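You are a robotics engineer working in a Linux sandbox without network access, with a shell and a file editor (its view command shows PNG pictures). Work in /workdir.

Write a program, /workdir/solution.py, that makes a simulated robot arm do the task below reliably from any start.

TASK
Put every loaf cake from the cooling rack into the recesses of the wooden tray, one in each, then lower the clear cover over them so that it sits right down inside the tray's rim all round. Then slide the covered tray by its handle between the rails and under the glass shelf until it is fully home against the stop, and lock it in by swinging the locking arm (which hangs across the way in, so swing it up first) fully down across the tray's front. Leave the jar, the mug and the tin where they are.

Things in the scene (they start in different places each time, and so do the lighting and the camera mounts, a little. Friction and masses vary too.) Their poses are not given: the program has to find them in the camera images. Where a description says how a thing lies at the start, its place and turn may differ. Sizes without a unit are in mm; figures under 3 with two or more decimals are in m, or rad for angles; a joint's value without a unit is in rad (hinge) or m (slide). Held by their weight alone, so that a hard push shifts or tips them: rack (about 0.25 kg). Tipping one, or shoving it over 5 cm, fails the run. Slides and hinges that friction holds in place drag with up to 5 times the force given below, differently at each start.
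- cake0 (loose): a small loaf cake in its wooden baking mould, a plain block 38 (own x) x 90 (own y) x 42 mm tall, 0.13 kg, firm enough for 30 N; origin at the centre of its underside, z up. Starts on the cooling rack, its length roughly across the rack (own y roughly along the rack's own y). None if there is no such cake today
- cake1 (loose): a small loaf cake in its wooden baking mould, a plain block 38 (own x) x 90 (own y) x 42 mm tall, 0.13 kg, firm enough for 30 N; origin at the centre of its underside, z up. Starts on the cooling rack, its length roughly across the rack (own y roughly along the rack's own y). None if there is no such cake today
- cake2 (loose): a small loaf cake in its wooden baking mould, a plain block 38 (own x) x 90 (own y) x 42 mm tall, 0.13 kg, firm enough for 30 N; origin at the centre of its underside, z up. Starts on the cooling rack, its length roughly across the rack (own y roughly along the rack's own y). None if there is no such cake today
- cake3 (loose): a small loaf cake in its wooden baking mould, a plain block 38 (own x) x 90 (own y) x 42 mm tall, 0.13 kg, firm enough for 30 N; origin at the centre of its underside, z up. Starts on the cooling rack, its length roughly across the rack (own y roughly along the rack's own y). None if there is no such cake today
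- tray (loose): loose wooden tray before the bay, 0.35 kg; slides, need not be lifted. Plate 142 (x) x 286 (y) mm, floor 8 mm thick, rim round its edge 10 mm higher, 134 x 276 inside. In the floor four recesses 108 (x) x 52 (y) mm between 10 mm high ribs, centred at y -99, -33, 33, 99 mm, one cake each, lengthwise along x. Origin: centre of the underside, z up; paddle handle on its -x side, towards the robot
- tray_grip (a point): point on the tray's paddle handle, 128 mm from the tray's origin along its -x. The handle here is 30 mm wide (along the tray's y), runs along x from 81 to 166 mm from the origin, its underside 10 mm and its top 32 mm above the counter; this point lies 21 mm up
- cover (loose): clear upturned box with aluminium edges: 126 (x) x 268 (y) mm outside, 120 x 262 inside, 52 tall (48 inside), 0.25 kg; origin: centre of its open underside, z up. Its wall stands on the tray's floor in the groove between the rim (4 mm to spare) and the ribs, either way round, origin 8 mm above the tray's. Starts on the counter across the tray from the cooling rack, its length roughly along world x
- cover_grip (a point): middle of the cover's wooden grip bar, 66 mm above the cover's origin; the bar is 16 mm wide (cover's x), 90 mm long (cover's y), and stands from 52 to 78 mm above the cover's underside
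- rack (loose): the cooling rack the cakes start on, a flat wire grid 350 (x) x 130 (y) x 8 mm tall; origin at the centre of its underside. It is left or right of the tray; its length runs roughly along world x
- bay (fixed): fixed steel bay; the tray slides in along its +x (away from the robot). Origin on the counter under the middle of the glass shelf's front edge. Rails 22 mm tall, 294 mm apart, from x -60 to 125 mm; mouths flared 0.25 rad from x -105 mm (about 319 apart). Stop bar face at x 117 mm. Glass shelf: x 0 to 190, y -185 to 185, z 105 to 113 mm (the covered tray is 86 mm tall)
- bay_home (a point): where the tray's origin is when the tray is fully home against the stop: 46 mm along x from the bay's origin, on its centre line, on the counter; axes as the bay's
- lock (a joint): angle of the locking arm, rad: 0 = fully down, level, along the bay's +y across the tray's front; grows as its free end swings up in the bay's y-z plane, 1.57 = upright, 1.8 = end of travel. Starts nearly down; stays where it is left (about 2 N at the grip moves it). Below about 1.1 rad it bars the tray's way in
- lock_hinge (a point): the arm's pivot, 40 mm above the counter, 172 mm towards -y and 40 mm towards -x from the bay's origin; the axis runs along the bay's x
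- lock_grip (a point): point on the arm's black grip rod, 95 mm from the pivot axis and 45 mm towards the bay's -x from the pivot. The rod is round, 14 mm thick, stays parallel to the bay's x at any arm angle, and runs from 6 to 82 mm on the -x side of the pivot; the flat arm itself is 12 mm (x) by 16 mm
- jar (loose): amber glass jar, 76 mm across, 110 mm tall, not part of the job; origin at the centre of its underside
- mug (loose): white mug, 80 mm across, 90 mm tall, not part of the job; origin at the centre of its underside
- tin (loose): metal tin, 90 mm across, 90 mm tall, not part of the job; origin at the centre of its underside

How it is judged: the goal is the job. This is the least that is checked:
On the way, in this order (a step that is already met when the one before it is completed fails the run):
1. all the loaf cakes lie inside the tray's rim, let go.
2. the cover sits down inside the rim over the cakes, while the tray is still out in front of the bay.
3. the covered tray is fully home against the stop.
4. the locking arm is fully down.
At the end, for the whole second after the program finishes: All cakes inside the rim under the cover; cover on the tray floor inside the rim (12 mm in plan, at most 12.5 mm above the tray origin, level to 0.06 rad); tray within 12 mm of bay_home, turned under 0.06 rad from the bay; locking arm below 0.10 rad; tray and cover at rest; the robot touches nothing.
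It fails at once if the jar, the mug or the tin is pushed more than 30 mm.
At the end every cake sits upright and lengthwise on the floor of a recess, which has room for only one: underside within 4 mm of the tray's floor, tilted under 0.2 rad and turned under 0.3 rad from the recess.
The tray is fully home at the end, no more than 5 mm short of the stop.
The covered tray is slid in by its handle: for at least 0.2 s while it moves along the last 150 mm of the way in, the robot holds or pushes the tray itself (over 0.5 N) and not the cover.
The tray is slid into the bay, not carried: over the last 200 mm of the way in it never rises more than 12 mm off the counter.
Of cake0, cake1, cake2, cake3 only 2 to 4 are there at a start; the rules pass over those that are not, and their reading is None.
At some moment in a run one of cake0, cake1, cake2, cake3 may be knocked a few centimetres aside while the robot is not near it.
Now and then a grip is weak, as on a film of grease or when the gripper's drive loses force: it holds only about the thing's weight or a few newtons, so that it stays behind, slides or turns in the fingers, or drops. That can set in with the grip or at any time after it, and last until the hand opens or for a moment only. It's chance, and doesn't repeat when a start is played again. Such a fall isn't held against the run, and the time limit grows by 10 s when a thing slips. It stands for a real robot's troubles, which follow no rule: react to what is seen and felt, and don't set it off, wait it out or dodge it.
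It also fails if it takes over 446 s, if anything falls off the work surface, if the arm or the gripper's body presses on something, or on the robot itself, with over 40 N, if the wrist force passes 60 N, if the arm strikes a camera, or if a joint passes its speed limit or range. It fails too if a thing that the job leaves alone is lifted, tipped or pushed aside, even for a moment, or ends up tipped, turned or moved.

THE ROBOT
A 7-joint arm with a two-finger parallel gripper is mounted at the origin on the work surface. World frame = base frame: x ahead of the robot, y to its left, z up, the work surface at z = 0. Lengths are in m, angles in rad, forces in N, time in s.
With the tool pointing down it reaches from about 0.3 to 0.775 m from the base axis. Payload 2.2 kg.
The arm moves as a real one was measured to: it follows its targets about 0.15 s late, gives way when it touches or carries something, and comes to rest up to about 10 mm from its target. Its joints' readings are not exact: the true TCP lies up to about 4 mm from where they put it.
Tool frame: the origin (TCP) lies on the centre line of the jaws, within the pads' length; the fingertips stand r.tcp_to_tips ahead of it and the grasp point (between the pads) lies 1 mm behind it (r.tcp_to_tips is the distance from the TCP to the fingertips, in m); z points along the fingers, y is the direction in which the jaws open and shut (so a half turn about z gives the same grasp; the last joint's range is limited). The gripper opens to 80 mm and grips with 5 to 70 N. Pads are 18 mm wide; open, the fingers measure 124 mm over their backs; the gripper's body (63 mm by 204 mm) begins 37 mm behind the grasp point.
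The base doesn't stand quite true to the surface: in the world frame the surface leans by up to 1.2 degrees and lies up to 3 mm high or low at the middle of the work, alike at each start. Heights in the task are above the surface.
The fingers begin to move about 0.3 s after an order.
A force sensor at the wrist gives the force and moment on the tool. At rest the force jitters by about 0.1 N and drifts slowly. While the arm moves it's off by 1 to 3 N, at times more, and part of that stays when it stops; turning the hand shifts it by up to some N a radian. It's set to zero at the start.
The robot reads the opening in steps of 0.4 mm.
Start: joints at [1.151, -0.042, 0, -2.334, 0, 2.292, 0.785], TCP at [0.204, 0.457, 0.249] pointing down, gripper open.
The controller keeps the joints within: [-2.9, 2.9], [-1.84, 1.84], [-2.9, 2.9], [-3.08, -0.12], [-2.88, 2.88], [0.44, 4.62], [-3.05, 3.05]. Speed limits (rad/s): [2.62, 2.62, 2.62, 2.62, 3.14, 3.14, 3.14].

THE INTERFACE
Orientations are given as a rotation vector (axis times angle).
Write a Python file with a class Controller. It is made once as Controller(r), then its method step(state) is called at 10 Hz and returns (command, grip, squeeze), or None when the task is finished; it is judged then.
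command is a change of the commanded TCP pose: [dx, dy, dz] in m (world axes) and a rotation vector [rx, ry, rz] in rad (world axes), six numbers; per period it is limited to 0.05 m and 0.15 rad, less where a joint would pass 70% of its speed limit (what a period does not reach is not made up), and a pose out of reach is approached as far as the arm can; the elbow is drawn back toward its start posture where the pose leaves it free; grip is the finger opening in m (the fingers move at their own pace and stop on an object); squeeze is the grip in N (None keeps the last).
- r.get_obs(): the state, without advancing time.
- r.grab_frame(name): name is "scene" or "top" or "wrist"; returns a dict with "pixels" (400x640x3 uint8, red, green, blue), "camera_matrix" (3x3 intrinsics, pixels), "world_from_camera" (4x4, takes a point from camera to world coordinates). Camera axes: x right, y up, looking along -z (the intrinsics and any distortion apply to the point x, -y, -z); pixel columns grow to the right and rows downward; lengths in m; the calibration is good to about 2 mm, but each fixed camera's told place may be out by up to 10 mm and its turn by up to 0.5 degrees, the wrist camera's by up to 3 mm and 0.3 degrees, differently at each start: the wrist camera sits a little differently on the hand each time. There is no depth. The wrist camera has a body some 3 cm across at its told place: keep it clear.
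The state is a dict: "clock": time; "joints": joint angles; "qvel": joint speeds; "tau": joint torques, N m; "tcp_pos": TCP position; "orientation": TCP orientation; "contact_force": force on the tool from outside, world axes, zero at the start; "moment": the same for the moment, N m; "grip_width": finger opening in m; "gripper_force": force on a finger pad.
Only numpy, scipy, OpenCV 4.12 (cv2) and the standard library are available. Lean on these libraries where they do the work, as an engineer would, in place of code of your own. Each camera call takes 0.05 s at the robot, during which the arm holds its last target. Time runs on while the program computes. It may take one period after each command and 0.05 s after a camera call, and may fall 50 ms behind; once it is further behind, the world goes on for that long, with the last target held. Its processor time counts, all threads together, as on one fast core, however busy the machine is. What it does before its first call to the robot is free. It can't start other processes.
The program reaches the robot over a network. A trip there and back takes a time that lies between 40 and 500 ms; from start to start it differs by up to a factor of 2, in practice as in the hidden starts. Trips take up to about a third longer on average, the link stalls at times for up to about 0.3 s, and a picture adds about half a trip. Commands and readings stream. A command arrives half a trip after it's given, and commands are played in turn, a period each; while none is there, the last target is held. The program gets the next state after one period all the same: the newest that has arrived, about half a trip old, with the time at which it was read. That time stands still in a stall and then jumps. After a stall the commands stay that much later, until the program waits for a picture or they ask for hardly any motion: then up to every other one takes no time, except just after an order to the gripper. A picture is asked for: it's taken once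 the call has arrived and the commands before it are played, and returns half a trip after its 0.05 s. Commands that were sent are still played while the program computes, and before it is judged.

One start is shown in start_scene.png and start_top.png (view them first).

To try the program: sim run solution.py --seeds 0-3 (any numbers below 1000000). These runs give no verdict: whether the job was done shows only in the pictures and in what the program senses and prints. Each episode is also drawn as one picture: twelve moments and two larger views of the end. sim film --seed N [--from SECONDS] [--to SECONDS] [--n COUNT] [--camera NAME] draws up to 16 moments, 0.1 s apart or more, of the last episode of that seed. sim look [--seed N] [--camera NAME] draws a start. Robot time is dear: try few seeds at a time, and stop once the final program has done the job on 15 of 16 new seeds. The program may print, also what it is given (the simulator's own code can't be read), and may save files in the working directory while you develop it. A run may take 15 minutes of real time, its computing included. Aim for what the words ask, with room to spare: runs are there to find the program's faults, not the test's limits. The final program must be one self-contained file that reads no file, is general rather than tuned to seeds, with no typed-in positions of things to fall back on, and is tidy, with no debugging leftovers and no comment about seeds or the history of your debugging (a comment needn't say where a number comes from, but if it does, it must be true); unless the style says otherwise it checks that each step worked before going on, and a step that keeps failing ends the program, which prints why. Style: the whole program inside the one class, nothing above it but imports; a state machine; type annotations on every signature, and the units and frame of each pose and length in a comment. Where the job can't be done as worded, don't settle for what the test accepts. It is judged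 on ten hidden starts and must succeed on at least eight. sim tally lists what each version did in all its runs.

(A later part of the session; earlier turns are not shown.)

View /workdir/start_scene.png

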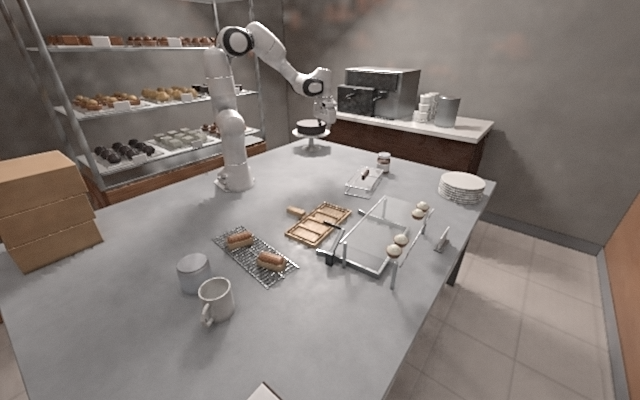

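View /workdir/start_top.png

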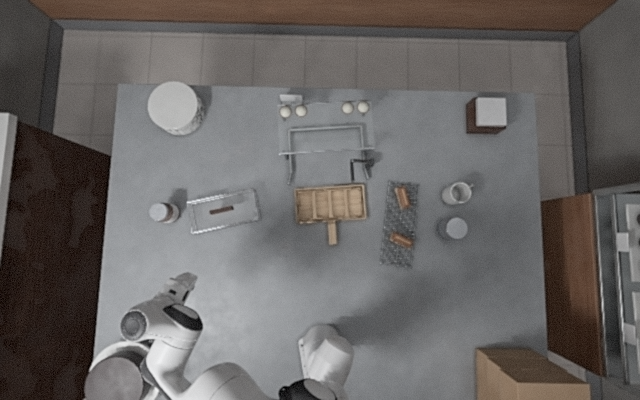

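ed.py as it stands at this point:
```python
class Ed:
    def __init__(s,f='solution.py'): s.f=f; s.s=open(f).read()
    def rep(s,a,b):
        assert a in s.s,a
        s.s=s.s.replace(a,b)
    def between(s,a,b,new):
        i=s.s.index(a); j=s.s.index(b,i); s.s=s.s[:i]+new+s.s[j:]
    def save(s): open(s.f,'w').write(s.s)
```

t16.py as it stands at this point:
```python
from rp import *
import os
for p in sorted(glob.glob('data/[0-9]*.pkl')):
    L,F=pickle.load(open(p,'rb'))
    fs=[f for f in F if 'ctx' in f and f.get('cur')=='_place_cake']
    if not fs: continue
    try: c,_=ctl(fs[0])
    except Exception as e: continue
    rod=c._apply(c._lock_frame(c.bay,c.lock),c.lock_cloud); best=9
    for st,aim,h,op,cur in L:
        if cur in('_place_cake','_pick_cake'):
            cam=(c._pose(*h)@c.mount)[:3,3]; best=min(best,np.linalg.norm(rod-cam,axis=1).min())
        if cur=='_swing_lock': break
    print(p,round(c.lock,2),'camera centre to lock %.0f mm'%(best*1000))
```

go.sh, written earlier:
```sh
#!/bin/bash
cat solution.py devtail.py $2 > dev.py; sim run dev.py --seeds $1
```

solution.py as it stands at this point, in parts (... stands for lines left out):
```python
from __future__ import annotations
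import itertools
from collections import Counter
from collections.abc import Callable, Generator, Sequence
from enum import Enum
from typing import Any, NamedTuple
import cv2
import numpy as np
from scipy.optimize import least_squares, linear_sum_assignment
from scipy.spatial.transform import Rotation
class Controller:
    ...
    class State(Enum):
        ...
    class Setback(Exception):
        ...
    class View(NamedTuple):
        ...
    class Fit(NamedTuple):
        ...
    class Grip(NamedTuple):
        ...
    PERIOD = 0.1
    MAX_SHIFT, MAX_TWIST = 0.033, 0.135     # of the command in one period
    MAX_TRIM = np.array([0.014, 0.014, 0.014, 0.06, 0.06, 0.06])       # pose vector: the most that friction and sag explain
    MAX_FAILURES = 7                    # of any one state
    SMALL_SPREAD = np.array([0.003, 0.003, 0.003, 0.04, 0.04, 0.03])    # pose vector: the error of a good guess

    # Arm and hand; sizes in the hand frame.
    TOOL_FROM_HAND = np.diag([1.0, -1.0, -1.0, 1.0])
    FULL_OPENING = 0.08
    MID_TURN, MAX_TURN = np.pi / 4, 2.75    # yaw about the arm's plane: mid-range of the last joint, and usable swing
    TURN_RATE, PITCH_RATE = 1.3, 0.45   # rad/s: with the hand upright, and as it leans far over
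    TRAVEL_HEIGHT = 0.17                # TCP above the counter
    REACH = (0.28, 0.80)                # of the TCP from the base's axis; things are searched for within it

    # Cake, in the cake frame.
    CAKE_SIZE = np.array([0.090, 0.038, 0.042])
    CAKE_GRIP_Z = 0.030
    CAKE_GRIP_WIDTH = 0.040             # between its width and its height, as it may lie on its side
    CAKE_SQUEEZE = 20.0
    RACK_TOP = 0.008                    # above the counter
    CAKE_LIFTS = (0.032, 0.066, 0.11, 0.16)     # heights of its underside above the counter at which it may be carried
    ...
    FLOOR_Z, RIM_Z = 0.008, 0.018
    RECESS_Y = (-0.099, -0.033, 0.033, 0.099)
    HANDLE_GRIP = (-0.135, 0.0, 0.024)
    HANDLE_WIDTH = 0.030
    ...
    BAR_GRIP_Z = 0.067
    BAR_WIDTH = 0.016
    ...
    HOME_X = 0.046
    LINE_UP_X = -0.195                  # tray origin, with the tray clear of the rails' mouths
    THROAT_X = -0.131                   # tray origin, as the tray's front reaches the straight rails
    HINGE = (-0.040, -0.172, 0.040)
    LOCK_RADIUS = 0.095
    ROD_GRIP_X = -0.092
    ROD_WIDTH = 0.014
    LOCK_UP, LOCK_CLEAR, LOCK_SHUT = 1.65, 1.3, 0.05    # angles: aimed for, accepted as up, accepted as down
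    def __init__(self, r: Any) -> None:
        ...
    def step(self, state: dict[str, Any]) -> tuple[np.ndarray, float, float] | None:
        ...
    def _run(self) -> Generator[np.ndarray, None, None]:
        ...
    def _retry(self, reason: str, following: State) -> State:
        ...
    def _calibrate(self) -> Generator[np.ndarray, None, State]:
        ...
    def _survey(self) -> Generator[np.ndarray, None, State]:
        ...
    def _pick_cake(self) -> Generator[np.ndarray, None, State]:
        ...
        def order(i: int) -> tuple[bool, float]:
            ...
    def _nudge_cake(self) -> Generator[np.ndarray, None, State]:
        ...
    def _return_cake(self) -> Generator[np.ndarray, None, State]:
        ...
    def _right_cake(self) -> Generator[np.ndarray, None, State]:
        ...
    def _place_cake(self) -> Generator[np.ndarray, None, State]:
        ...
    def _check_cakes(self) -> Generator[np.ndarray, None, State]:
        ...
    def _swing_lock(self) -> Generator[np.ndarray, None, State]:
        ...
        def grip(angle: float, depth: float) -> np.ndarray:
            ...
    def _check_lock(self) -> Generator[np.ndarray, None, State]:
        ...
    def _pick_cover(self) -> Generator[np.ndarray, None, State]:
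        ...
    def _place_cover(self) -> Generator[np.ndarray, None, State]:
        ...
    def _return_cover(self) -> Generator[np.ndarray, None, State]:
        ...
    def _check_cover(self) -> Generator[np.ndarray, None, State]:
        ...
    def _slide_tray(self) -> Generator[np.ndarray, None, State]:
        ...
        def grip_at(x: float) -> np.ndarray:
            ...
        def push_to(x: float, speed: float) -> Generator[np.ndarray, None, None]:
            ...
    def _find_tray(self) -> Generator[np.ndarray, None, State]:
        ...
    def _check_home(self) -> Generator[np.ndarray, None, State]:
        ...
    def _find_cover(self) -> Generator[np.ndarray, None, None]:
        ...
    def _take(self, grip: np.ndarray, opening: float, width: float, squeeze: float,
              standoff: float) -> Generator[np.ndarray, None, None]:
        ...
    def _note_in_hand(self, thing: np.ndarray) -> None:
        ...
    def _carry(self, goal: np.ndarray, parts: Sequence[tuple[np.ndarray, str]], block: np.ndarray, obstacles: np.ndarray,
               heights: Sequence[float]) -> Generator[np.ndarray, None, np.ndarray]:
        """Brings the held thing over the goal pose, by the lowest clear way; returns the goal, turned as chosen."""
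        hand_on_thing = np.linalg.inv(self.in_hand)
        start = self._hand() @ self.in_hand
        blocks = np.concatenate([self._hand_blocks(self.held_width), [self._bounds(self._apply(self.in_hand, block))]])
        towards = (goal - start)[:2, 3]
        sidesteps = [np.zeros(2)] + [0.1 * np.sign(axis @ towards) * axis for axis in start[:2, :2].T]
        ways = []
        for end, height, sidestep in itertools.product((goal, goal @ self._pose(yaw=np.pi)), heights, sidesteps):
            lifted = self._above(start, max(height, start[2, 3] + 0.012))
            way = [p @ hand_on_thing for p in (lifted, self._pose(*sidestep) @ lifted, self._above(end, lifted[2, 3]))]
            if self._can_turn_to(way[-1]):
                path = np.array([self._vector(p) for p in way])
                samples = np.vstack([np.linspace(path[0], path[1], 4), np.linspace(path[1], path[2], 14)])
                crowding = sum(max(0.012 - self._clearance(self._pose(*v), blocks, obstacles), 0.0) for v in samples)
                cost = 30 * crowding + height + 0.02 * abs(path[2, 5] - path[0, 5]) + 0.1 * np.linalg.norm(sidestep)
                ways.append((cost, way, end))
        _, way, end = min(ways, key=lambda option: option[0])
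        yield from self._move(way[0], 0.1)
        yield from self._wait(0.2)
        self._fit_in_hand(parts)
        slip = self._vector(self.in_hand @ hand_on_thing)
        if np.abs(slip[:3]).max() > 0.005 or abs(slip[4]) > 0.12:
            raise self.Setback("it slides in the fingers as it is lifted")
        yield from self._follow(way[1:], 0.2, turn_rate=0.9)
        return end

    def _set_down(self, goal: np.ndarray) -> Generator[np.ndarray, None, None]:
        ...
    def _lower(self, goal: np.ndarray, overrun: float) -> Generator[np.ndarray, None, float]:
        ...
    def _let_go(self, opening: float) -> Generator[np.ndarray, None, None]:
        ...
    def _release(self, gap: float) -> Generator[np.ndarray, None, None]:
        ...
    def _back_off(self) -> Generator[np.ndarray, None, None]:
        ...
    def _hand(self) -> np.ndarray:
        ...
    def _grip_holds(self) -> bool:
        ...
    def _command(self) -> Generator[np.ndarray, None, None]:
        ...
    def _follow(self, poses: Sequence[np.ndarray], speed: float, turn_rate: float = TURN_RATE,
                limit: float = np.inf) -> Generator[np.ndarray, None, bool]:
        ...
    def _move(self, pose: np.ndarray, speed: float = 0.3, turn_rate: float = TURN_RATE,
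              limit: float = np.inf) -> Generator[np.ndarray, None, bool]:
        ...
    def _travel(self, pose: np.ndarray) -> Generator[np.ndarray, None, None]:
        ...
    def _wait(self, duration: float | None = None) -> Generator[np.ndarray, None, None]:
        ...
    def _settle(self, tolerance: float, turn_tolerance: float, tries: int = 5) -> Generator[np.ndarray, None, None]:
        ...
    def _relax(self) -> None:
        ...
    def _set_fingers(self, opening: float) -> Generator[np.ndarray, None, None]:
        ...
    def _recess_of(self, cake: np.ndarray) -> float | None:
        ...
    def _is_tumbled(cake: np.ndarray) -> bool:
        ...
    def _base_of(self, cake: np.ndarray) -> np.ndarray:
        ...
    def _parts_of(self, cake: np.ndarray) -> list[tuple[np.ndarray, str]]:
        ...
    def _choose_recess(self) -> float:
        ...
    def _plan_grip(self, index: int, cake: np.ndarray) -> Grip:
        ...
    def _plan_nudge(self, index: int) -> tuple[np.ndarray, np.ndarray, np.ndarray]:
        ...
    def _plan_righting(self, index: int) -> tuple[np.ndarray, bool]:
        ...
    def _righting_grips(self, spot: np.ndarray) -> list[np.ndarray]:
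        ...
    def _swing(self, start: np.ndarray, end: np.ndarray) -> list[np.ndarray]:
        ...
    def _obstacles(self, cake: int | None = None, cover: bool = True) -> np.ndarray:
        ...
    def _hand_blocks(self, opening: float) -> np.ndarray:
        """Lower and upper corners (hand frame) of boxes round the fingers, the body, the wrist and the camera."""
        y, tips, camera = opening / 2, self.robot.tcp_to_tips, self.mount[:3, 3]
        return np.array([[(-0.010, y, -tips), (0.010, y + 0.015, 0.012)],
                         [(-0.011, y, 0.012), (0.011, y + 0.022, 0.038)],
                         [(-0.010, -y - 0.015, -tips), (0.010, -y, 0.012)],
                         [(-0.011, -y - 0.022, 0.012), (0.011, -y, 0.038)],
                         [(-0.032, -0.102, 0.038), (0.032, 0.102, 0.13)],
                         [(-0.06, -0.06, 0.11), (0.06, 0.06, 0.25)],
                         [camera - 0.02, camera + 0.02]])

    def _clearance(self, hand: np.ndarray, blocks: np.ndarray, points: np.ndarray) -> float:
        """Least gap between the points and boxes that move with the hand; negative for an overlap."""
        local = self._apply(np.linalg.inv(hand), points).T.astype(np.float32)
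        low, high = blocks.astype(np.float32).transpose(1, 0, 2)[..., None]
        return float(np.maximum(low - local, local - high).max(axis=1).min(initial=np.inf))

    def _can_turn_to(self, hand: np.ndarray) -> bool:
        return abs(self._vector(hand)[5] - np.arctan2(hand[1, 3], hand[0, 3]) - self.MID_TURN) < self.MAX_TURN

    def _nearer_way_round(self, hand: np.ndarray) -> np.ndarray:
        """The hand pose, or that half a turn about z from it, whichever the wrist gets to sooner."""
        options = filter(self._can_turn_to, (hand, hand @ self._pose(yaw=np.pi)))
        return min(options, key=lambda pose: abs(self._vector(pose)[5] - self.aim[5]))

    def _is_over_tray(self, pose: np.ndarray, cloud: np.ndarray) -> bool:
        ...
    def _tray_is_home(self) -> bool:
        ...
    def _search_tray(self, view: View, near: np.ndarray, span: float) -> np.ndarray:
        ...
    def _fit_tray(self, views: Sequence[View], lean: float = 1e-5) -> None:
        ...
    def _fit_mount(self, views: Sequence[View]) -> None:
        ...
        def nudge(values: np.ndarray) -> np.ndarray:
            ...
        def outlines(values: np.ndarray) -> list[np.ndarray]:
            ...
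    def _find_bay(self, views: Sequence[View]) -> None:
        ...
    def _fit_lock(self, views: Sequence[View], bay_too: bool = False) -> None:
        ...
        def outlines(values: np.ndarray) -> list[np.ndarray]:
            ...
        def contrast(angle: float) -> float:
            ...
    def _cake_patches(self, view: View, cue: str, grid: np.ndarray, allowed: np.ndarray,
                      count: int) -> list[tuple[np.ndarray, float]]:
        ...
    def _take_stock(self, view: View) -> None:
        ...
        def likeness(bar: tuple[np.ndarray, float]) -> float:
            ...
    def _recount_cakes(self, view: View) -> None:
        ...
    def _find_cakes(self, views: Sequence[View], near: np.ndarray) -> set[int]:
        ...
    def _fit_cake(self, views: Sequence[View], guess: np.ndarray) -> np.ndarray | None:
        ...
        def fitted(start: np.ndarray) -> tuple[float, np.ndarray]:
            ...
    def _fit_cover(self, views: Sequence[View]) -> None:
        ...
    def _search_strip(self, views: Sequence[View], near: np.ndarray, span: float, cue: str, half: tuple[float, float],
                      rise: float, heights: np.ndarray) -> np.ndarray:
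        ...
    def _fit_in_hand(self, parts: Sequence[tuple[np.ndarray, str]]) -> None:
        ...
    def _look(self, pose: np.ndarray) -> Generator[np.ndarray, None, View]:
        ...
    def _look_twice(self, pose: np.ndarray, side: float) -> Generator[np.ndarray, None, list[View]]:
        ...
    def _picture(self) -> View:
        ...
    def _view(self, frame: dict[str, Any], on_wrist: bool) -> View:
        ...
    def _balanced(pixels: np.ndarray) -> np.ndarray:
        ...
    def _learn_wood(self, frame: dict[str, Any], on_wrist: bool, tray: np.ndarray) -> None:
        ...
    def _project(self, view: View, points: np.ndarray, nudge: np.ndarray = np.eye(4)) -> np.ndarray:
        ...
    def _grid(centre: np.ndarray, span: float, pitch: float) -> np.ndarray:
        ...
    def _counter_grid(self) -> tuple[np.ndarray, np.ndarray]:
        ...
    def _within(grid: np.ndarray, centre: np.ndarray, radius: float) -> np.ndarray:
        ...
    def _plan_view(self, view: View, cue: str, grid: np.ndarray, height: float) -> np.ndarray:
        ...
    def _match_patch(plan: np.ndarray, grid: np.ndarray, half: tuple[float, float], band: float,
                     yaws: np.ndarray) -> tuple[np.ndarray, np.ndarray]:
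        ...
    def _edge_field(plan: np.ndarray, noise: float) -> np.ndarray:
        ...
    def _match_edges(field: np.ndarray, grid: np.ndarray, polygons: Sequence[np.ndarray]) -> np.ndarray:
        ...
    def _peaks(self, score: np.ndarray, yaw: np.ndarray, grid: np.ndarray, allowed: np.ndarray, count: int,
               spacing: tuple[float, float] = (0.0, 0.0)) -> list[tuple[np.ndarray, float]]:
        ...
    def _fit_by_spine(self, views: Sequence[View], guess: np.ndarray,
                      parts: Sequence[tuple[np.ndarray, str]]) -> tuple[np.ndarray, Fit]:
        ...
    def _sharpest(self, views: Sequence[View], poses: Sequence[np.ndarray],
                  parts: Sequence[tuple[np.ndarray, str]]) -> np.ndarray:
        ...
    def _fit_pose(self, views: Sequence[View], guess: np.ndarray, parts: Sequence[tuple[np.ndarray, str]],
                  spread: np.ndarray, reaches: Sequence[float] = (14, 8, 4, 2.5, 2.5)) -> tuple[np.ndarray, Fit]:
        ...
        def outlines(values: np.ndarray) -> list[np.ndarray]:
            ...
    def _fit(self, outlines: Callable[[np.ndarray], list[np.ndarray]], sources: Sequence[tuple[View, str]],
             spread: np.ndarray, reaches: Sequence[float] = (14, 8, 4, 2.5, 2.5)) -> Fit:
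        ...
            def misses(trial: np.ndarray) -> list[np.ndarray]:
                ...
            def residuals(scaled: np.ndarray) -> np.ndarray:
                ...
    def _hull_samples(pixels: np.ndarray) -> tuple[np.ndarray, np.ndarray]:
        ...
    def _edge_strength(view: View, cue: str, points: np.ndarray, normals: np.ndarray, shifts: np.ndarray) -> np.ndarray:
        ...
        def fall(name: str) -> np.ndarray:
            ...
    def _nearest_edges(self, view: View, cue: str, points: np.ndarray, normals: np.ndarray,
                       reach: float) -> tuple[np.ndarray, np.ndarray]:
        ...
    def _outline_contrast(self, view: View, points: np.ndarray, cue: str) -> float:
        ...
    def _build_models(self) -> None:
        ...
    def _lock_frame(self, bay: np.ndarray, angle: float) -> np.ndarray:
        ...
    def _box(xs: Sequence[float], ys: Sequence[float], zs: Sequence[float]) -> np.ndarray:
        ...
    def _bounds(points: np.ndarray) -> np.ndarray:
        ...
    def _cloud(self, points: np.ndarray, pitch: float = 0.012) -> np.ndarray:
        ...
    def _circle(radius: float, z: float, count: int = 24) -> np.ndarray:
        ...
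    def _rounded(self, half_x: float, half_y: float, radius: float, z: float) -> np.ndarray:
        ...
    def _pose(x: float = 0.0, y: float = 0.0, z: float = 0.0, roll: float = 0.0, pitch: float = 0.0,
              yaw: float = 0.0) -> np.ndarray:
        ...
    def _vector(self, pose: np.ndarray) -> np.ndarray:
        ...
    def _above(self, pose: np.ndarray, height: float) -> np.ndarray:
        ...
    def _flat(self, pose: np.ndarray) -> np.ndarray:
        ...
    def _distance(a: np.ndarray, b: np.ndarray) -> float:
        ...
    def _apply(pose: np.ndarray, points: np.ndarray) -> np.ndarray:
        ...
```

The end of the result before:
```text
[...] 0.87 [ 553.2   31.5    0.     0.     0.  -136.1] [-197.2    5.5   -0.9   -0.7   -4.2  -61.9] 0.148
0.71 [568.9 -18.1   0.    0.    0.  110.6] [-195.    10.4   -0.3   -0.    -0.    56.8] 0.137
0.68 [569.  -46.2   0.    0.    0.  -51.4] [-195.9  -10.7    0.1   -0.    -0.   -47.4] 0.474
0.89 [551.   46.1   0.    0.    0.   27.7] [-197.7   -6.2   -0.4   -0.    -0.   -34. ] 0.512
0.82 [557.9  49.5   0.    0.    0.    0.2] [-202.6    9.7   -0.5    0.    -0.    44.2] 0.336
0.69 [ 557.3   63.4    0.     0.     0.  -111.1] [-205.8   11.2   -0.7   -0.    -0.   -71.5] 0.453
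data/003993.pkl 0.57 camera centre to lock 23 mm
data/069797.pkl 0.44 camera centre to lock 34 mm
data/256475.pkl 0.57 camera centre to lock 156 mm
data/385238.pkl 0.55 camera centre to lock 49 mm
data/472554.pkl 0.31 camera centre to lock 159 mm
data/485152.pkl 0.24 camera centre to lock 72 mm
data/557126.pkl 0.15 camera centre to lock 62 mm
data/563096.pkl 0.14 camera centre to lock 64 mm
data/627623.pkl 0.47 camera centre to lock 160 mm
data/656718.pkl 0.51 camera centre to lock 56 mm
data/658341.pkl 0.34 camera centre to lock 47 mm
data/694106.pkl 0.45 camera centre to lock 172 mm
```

```bash
cd /workdir && python3 - <<'E'
from ed import Ed
e=Ed()
e.rep('''        blocks = np.concatenate([self._hand_blocks(self.held_width), [self._bounds(self._apply(self.in_hand, block))]])
''','''        hand_blocks = self._hand_blocks(self.held_width)
        blocks = np.concatenate([hand_blocks, [self._bounds(self._apply(self.in_hand, block))]])
''')
e.between('''            if self._can_turn_to(way[-1]):''','''                ways.append((cost''','''            strain = max(self._wrist_turn(way[-1]) - self.MAX_TURN, 0.0)
            if strain < 0.15:
                path = np.array([self._vector(p) for p in way])
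                samples = np.vstack([np.linspace(path[0], path[1], 4), np.linspace(path[1], path[2], 14)])
                gaps = [self._clearance(self._pose(*v), blocks, obstacles) for v in samples]
                gaps.append(self._clearance(end @ hand_on_thing, hand_blocks, obstacles))       # once it is lowered
                crowding = sum(max(0.012 - gap, 0.0) for gap in gaps)
                cost = 30 * crowding + height + strain + 0.02 * abs(path[2, 5] - path[0, 5]) + 0.1 * np.linalg.norm(sidestep)
''')
e.rep('''    def _can_turn_to(self, hand: np.ndarray) -> bool:
        return abs(self._vector(hand)[5] - np.arctan2(hand[1, 3], hand[0, 3]) - self.MID_TURN) < self.MAX_TURN
''','''    def _wrist_turn(self, hand: np.ndarray) -> float:
        """Roughly how far the last joint is from mid-range at the hand pose."""
        return abs(self._vector(hand)[5] - np.arctan2(hand[1, 3], hand[0, 3]) - self.MID_TURN)

    def _can_turn_to(self, hand: np.ndarray) -> bool:
        return self._wrist_turn(hand) < self.MAX_TURN
''')
e.rep('[camera - 0.02, camera + 0.02]','[camera - 0.024, camera + 0.024]')
e.rep('mid-range of the last joint, and usable swing','mid-range of the last joint, and its easy swing')
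e.save()
E
./go.sh 105,107; python3 t16.py
```

```text
seed 105: ran (216.3 s, 9.48 s of it while the program computed)
  peaks (forces smoothed over 0.04 s; joint_speed as a share of its limit): {'wrist_N': 20.45, 'joint_speed': 0.53}
  printed:
    46 s: trouble trying to check the cakes: the last one moved does not sit in a recess
    215 s: done; 3 cakes covered, tray -1.1 mm from the stop, locking arm at -0.01 rad
    TAG 063424 cakes [ -1.4  98.8   9.5  17.9 -10.1   2.6] [ -8.4 -91.3   8.3  20.9 -11.9   3.8] [  2.8 -33.9   8.2 -16.  -59.   50.7] cover [  -0.7    1.2    8.1   -5.9   -2.9 1569.7] tray [47.1  0.8 -0.  -0.  -0.  12.9] lock -0.009
seed 107: ran (180.52 s, 8.83 s of it while the program computed)
  peaks (forces smoothed over 0.04 s; joint_speed as a share of its limit): {'wrist_N': 20.21, 'joint_speed': 0.58}
  printed:
    69 s: trouble trying to check the cakes: the last one moved does not sit in a recess
    179 s: done; 2 cakes covered, tray 0.5 mm from the stop, locking arm at -0.02 rad
    TAG 480883 cakes [ 10.4 -90.4   8.4  39.1 -35.2  26.5] [ -6.1  97.4   7.9 -26.7 -22.9  -6.6] cover [  -1.8    1.2    8.3    4.4   -5.7 1570.3] tray [45.5 -0.8  0.  -0.  -0.   4.5] lock -0.018
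seed 105 drawn, picture: /workdir/pics/film_31_105.png
seed 107 drawn, picture: /workdir/pics/film_31_107.png
2 run
data/003993.pkl 0.57 camera centre to lock 23 mm
data/063424.pkl 0.18 camera centre to lock 60 mm
data/069797.pkl 0.44 camera centre to lock 34 mm
data/256475.pkl 0.57 camera centre to lock 156 mm
data/385238.pkl 0.55 camera centre to lock 49 mm
data/472554.pkl 0.31 camera centre to lock 159 mm
data/480883.pkl 0.41 camera centre to lock 44 mm
data/485152.pkl 0.24 camera centre to lock 72 mm
data/557126.pkl 0.15 camera centre to lock 62 mm
data/563096.pkl 0.14 camera centre to lock 64 mm
data/627623.pkl 0.47 camera centre to lock 160 mm
data/656718.pkl 0.51 camera centre to lock 56 mm
data/658341.pkl 0.34 camera centre to lock 47 mm
data/694106.pkl 0.45 camera centre to lock 172 mm
```

```bash
cd /workdir && sed -n '/_calibrate/,/^10[0-9]\./p' data/480883.txt | grep -v "'grey', 'grey'\] " | cut -c1-210; echo; sed -n '/_calibrate/,/^8[0-9]\./p' data/063424.txt | grep -v "'grey', 'grey'\] " | cut -c1-210
```

```text
0.0 == _calibrate
4.9   fit#2 ['warm', 'warm'] [100  69] [100 100] [ -0.9  -2.3   0.6  22.1 -15.2  -4.9]
12.6   fit#6 ['warm', 'warm', 'warm'] [100 100 100] [100  52 100] [-0.2 -0.1 -0.  -4.8  3.4 -0.1  0.2  0.6 -3.5  1.8]
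12.6   fit#6 ['dark', 'dark', 'any'] [ 66  73  86 100  68  59  55  53 100  97] [100 100  71  62 100  77 100 100 100 100] [ 0.9  0.   0.1  0.   0.   8.4 -8.8]
12.6 lag 0.69 ground [ 0.  -0.  -5.1 18.6 -9.7  0. ] fix [-0.9  0.3  0.  -1.8 -3.2 -1.2] top [ 2.2 12.4] tray [552.2  19.4   0.    0.    0.  115. ] bay [750.8  38.4   0.1   0.    0.   48.4] rel [-199.3   -9.3  
12.6 == _survey
12.6 [-244.5 -276.2    8.     0.     0.  1325. ] [   8.1 -311.4    8.     0.     0.   -35. ]
12.6 == _pick_cake
19.6   fit#8 ['grey', 'grey', 'red'] [100 100  91  91  63  78] [100 100 100 100 100 100] [  0.2  -2.5   0.5 -61.7  -0.1  -2.2]
22.0   fit#9 ['grey', 'red', 'any'] [86 88 91] [100 100 100] [-0.1 -0.4  0.9 -6.7  5.4  0.3]
24.7   settle 2.3s [-1.   0.5  0.9  0.1  0.7  0.1] trim [  5.4  -5.   -2.  -12.5 -12.3  -7.1]
26.3   settle 0.1s [-0.2 -0.1  1.  -2.5  0.6 -0.1] trim [  5.4  -5.   -2.  -12.5 -12.3  -7.1]
27.4 == _place_cake
28.8   fit#10 ['grey', 'red', 'any'] [58 75 87 84] [68 48 31 39] [ 0.  -0.3  0.4  4.1  2.3  2.6]
28.8   in hand [  0.2  -0.1 -30.6   6.5   1.6   2.6]
32.3   fit#11 ['grey', 'red', 'any'] [59 63 80 80] [71 51 33 41] [ -0.    0.5  -2.3  -3.3 -54.4 -12.9]
32.3   in hand [  1.9   0.3 -32.8   3.1 -52.8 -10.4]
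33.2   settle 0.6s [ -1.8   1.2  -1.2   7.  -16.1  -7.9] trim [ 0. -0. -0. -0. -0. -0.]
35.1   lowered 0.9 [-0.3  0.1  2.1] [-5.6 -0.6  3.9 -0.4  8.5 -7.3]
37.0 == _check_cakes
40.7   fit#13 ['warm', 'warm', 'warm'] [ 98 100  48  80] [100 100 100 100] [ 0.1 -0.3 -0.2  0.  -0.  -4.7]
40.7   fit#13 ['grey', 'grey', 'red'] [100 100  95  91  68  84] [100 100 100 100 100 100] [-0.8  0.7 -0.  16.2 20.7 12.7]
40.7 [-244.6 -275.9    8.2    0.     0.  1324.7] [-8.  99.7  7.9 16.3 14.3 13.8]
40.7 == _pick_cake
45.2   fit#15 ['grey', 'grey', 'red'] [100 100  88  81  92  87] [100 100 100 100 100 100] [ 0.  -0.2  0.6 -3.9 11.4 -2.3]
47.7   fit#16 ['grey', 'red', 'any'] [97 78 76] [100 100 100] [-0.1 -0.   0.4 -3.2 -0.7  1.2]
50.4   settle 2.3s [-0.5  0.2  0.4  0.9  0.4 -2.3] trim [  3.5  -5.5  -2.8 -17.6   6.8   8.4]
52.0   settle 0.1s [ 0.2 -0.2  0.3  0.6  0.1 -3. ] trim [  3.5  -5.5  -2.8 -17.6   6.8   8.4]
53.2 == _place_cake
54.6   fit#17 ['grey', 'red', 'any'] [90 84 83 85] [66 47 31 39] [-0.3 -0.1  0.5 -3.5 19.5  4.7]
54.6   in hand [ -1.   -0.2 -29.8  -2.6  21.6   4.7]
57.7   fit#18 ['grey', 'red', 'any'] [66 62 80 86] [64 46 30 37] [ 0.4 -0.8  2.1  6.3 -7.  -0.6]
57.7   in hand [ -0.4  -0.8 -27.7   3.7  14.5   4.3]
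61.5   settle 3.5s [-0.8  0.1  0.8  0.8  3.6 -0.1] trim [ 5.4 -2.3 -1.  -5.1 -7.4 -5.8]
64.0   lowered 3.3 [-0.5 -0.4  3.5] [ 0.1  0.   0.  -0.6  0.1  1.7]
65.8 == _check_cakes
69.3   fit#20 ['warm', 'warm', 'warm'] [98 22 78 32] [100 100 100 100] [-0.1 -0.1 -0.3  0.  -0.  -4.7]
69.3   fit#20 ['grey', 'grey', 'red'] [81 74 43 41 59 52] [100 100 100 100 100 100] [ -1.2   1.1   0.9  15.9  61.3 -21.5]
69.3   fit#20 ['red', 'red'] [47 70] [100 100] [ -3.4   7.8  -5.5   0.8  67.2 181.7]
69.3   fit#20 ['red', 'red', 'any'] [19  9 48 71] [100 100 100 100] [  1.2   1.6  -0.5  95.7 -72.  -48. ]
69.3   fit#20 ['red', 'red'] [55 64] [100 100] [ -3.7  -2.5   4.1  -2.8  13.6 -66.6]
69.3   fit#20 ['red', 'red', 'any'] [19 22 44 52] [100 100 100 100] [  0.8   1.9   1.6 -15.2  -3.1   9.5]
69.3   fit#20 ['grey', 'grey', 'red'] [100 100  77  69  71  52] [100 100 100 100 100 100] [  1.8  -1.4   0.5 -26.3   1.7   3.5]
69.3 [  -9.5 -107.2  -15.1  -75.8   97.3  -34.7] [-10.7 102.9   4.1  34.4  45.7  34.4]
69.3 == _pick_cake
73.3   fit#22 ['grey', 'grey', 'red'] [87 77 49 59 64 70] [100 100 100 100 100 100] [  2.8   1.4   0.6  35.3 -47.7   4.9]
73.3   fit#22 ['red', 'red'] [69 53] [100 100] [  0.8  -5.5   2.8  -6.3 -35.3 -77.4]
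73.3   fit#22 ['red', 'red', 'any'] [50 46 61 40] [100 100 100 100] [ -0.3   3.1   1.  -37.5  26.1  28.4]
73.3   fit#22 ['red', 'red'] [82 54] [100 100] [ -1.1  -9.2  -1.8   5.4 -34.4 -20. ]
73.3   fit#22 ['red', 'red', 'any'] [37 52 59 72] [100 100 100 100] [ -1.7  -7.6   1.8 -66.4  20.   25.4]
73.3   fit#22 ['grey', 'grey', 'red'] [10  0 36 19 38 22] [100  30 100  49 100  38] [-0.1 -0.5  1.6 11.5 30.5 22.8]
73.3   fit#22 ['red', 'red'] [36 35] [100  97] [-0.3 -2.2 -0.   0.9 38.5 92. ]
73.3   fit#22 ['red', 'red', 'any'] [39 32 34 34] [100 100 100  60] [ -1.2   2.9  -0.3 -30.3   2.4 -18.3]
73.3   fit#22 ['red', 'red'] [35 30] [100 100] [ -7.9  -5.2  -1.4   2.   -0.2 -59.4]
73.3   fit#22 ['red', 'red', 'any'] [33 21 36 22] [100 100  98 100] [  0.5   0.8  -0.4 -16.4   6.9  22.9]
73.3 == _check_cakes
77.7   fit#24 ['warm', 'warm', 'warm'] [97 98 61 69] [100 100 100 100] [ 0.7 -1.2 -0.1  0.  -0.   8.3]
77.7   fit#24 ['grey', 'grey', 'red'] [100 100  81  83  89  85] [100 100 100 100 100 100] [  0.8  -1.3  -0.  -30.7  18.   -6.2]
77.7   fit#24 ['grey', 'grey', 'red'] [100 100  93  95  76  77] [100 100 100 100 100 100] [-0.2  0.8  0.5 26.  11.5  4.9]
77.7 [  8.2 -92.3   7.7  -0.3   9.8   2.5] [-7.4 98.2  8.5 -3.6  5.1  4.1]
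77.7 == _swing_lock
85.8   settle 4.0s [-0.7  0.1  0.7 -0.9 -2.2 -0. ] trim [ 5.1 -1.   0.5 -1.8 21.8 10.2]
87.2   settle 0.1s [-1.8  0.2  2.7 -1.6 -1.9  0.1] trim [ 5.1 -1.   0.5 -1.8 21.8 10.2]
93.8 == _check_lock
97.2   fit#26 ['dark', 'dark'] [75  0] [100   0] [-0.2 -0.1 -0.   0.  -0.  -0.3  1.4]
97.2 tray in bay [-198.4   -7.8   -0.2    0.    -0.    79.9] lock 1.496
97.2 == _check_cakes
100.6   fit#28 ['warm', 'warm', 'warm'] [100  99  65  87] [100 100  40  43] [ 0.3  0.7 -0.2  0.  -0.   8.5]

0.0 == _calibrate
5.2   fit#2 ['warm', 'warm'] [100  60] [100 100] [ 0.7 -0.2  1.9 18.5 -4.5  2.2]
13.6   fit#6 ['warm', 'warm', 'warm'] [100  87  99] [100  51 100] [-0.9  2.  -0.1 -2.1 -1.2  0.1 -1.2  2.4 -1.8 -1.7]
13.6   fit#6 ['dark', 'dark', 'any'] [ 79  71  75  85  76  77  74  66  60 100] [100 100  73  66  85  77 100 100 100 100] [ -1.5  -0.7   0.9  -0.    0.   -1.4 -24.2]
13.6 lag 0.78 ground [ 0.  -0.  -0.6 16.9 -4.2  0. ] fix [-2.5 -1.3 -0.4  1.7 -1.7 -0.7] top [ -9.4 -16.2] tray [561.6  -0.2   0.    0.    0.   92.2] bay [764.3  -1.5   0.9  -0.    0.   45.8] rel [-202.5   10.6
13.6 == _survey
13.6 [-186.3  347.8    8.     0.     0.  1347.8] [ -13.9  322.9    8.     0.     0.  1347.8] [  76.3  320.5    8.     0.     0.  1427.8]
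13.6 == _pick_cake
19.8   fit#8 ['grey', 'grey', 'red'] [ 89 100  89  85  82  75] [100 100 100 100 100 100] [ -0.3  -1.3   0.4 -35.3  18.2  -8.6]
19.8   fit#8 ['grey', 'grey', 'red'] [100 100  81  95  58  70] [100 100 100 100 100 100] [ 0.2  0.2  0.4  4.5 -0.3  0.6]
19.8   fit#8 ['grey', 'grey', 'red'] [33 40 35 35 20 37] [ 65 100  61 100  56 100] [  2.2  -1.3   0.4 -26.9 -48.7 -23.6]
19.8   fit#8 ['red', 'red'] [29 28] [ 94 100] [  0.2  -5.8  -2.8   0.1 119.5  20.5]
19.8   fit#8 ['red', 'red', 'any'] [28 28 32 34] [100 100 100 100] [  0.2  -2.3   0.   15.4  15.4 -18.2]
19.8   fit#8 ['red', 'red'] [62 47] [ 62 100] [  2.4  -4.4  -3.2  -0.6  12.1 -56.1]
19.8   fit#8 ['red', 'red', 'any'] [38 50 52 40] [ 58 100  49 100] [ -1.1  -1.7   1.7   5.1  40.1 -27.1]
23.0   fit#9 ['grey', 'red', 'any'] [100  86  77] [100 100 100] [ 0.3 -0.   0.6  1.3 -2.8 -1.1]
25.0   settle 1.6s [ 0.1 -1.3  0.4 -1.8  3.5 -0.4] trim [  5.2   2.9  -2.5  -6.3 -20.    7.4]
26.7   settle 0.1s [ 1.2 -1.4  0.5 -2.1  1.7 -0.2] trim [  5.2   2.9  -2.5  -6.3 -20.    7.4]
28.0 == _place_cake
29.5   fit#10 ['grey', 'red', 'any'] [97 58 95 95] [69 49 31 38] [ 0.2 -0.2  0.8  3.1 14.   2.8]
29.5   in hand [  1.   -0.  -29.8   5.2  12.3   2.8]
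33.2   fit#11 ['grey', 'red', 'any'] [97 84 91 97] [70 48 32 39] [ -0.1   0.1  -0.2 -19.   -0.4   1.8]
33.2   in hand [  1.   -0.5 -30.  -13.8  12.    4.4]
37.8   settle 4.3s [-1.1  0.2  1.3  1.   3.4 -0. ] trim [ 5.1 -2.5 -0.3 -5.4 -6.5 -6.1]
39.8   lowered 1.3 [-1.   0.2  2.5] [-1.8  0.2  4.3  1.6  9.6 -0. ]
41.8 == _check_cakes
45.6   fit#13 ['warm', 'warm', 'warm'] [100  27  32  10] [100 100 100 100] [-0.7 -0.4 -0.   0.  -0.   1.6]
45.6   fit#13 ['grey', 'grey', 'red'] [76 90 42 54 49 58] [100 100 100 100 100 100] [  1.3   0.3  -0.5   4.1 -41.5  19.8]
45.6   fit#13 ['red', 'red'] [82 51] [100 100] [  -5.5    9.8   -7.6    1.4  -22.6 -117.7]
45.6   fit#13 ['red', 'red', 'any'] [31 44 55 55] [100 100 100 100] [  0.    1.9  -1.1  96.9 -32.6 -13.6]
45.6   fit#13 ['red', 'red'] [43 58] [100 100] [  7.2   2.8   7.5   0.5  36.1 -57.7]
45.6   fit#13 ['red', 'red', 'any'] [38 25 42 64] [100 100 100 100] [ -0.7  -0.4   1.   30.3  -5.8 -36.7]
45.6 [-185.9  348.2    8.     0.     0.  1348.4] [ -14.9 -109.1  -18.3  -89.9 -170.8   61.6] [  78.2  327.9    9.5   -4.9   11.5 1452.6]
45.6 == _pick_cake
50.6   fit#15 ['grey', 'grey', 'red'] [100 100  92  91  78  52] [100 100 100 100 100 100] [ 0.3  0.1  0.3  1.6 -0.8  1.2]
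53.1   fit#16 ['grey', 'red', 'any'] [100  88  84] [100 100 100] [-0.1  0.3  0.2  6.2  4.7 -1.9]
55.1   settle 1.6s [-1.3 -0.8  1.   0.6 -0.3 -0.5] trim [  4.7   3.4  -2.  -14.  -12.5  10. ]
56.8   settle 0.1s [-0.6 -0.2  1.1 -0.1 -2.7 -0.1] trim [  4.7   3.4  -2.  -14.  -12.5  10. ]
58.0 == _place_cake
59.5   fit#17 ['grey', 'red', 'any'] [100  69  92  97] [70 49 32 39] [-0.1 -0.2 -0.5  0.4 11.   2.7]
59.5   in hand [ -0.4  -0.2 -31.5   0.5  13.6   2.7]
63.0   fit#18 ['grey', 'red', 'any'] [100  71  67  95] [68 49 32 38] [ -0.    0.2   0.8 -10.9  19.2  -4.2]
63.0   in hand [ -1.1  -0.4 -30.6 -10.4  32.8  -1.7]
67.5   settle 4.2s [ 0.4  0.   0.3  0.5  1.2 -0.2] trim [  0.2  -1.1   5.9  -6.2 -19.9  -5.7]
69.5   lowered 3.9 [0.  0.2 0. ] [-5.3  0.4  6.9 -0.9  0.5  0. ]
71.5 == _check_cakes
75.1   fit#20 ['warm', 'warm', 'warm'] [97 98 36 66] [100 100 100 100] [-0.6  1.5 -0.1  0.  -0.  -4.1]
75.1   fit#20 ['grey', 'grey', 'red'] [100 100  95  91  57  43] [100 100 100 100 100 100] [-0.9  1.9  0.5 42.3 30.8 -8.2]
75.1   fit#20 ['grey', 'grey', 'red'] [100 100  81  94  86  52] [100 100 100 100 100 100] [-0.1  1.8  1.1 43.6 12.7  1.5]
75.1 [-194.6  339.6    8.1    0.     0.  1384.1] [-10.7 -93.    8.  -18.   30.6 -13.7] [ -0.1 -33.9   8.9 -16.6   7.6  39.6]
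75.1 == _pick_cake
```

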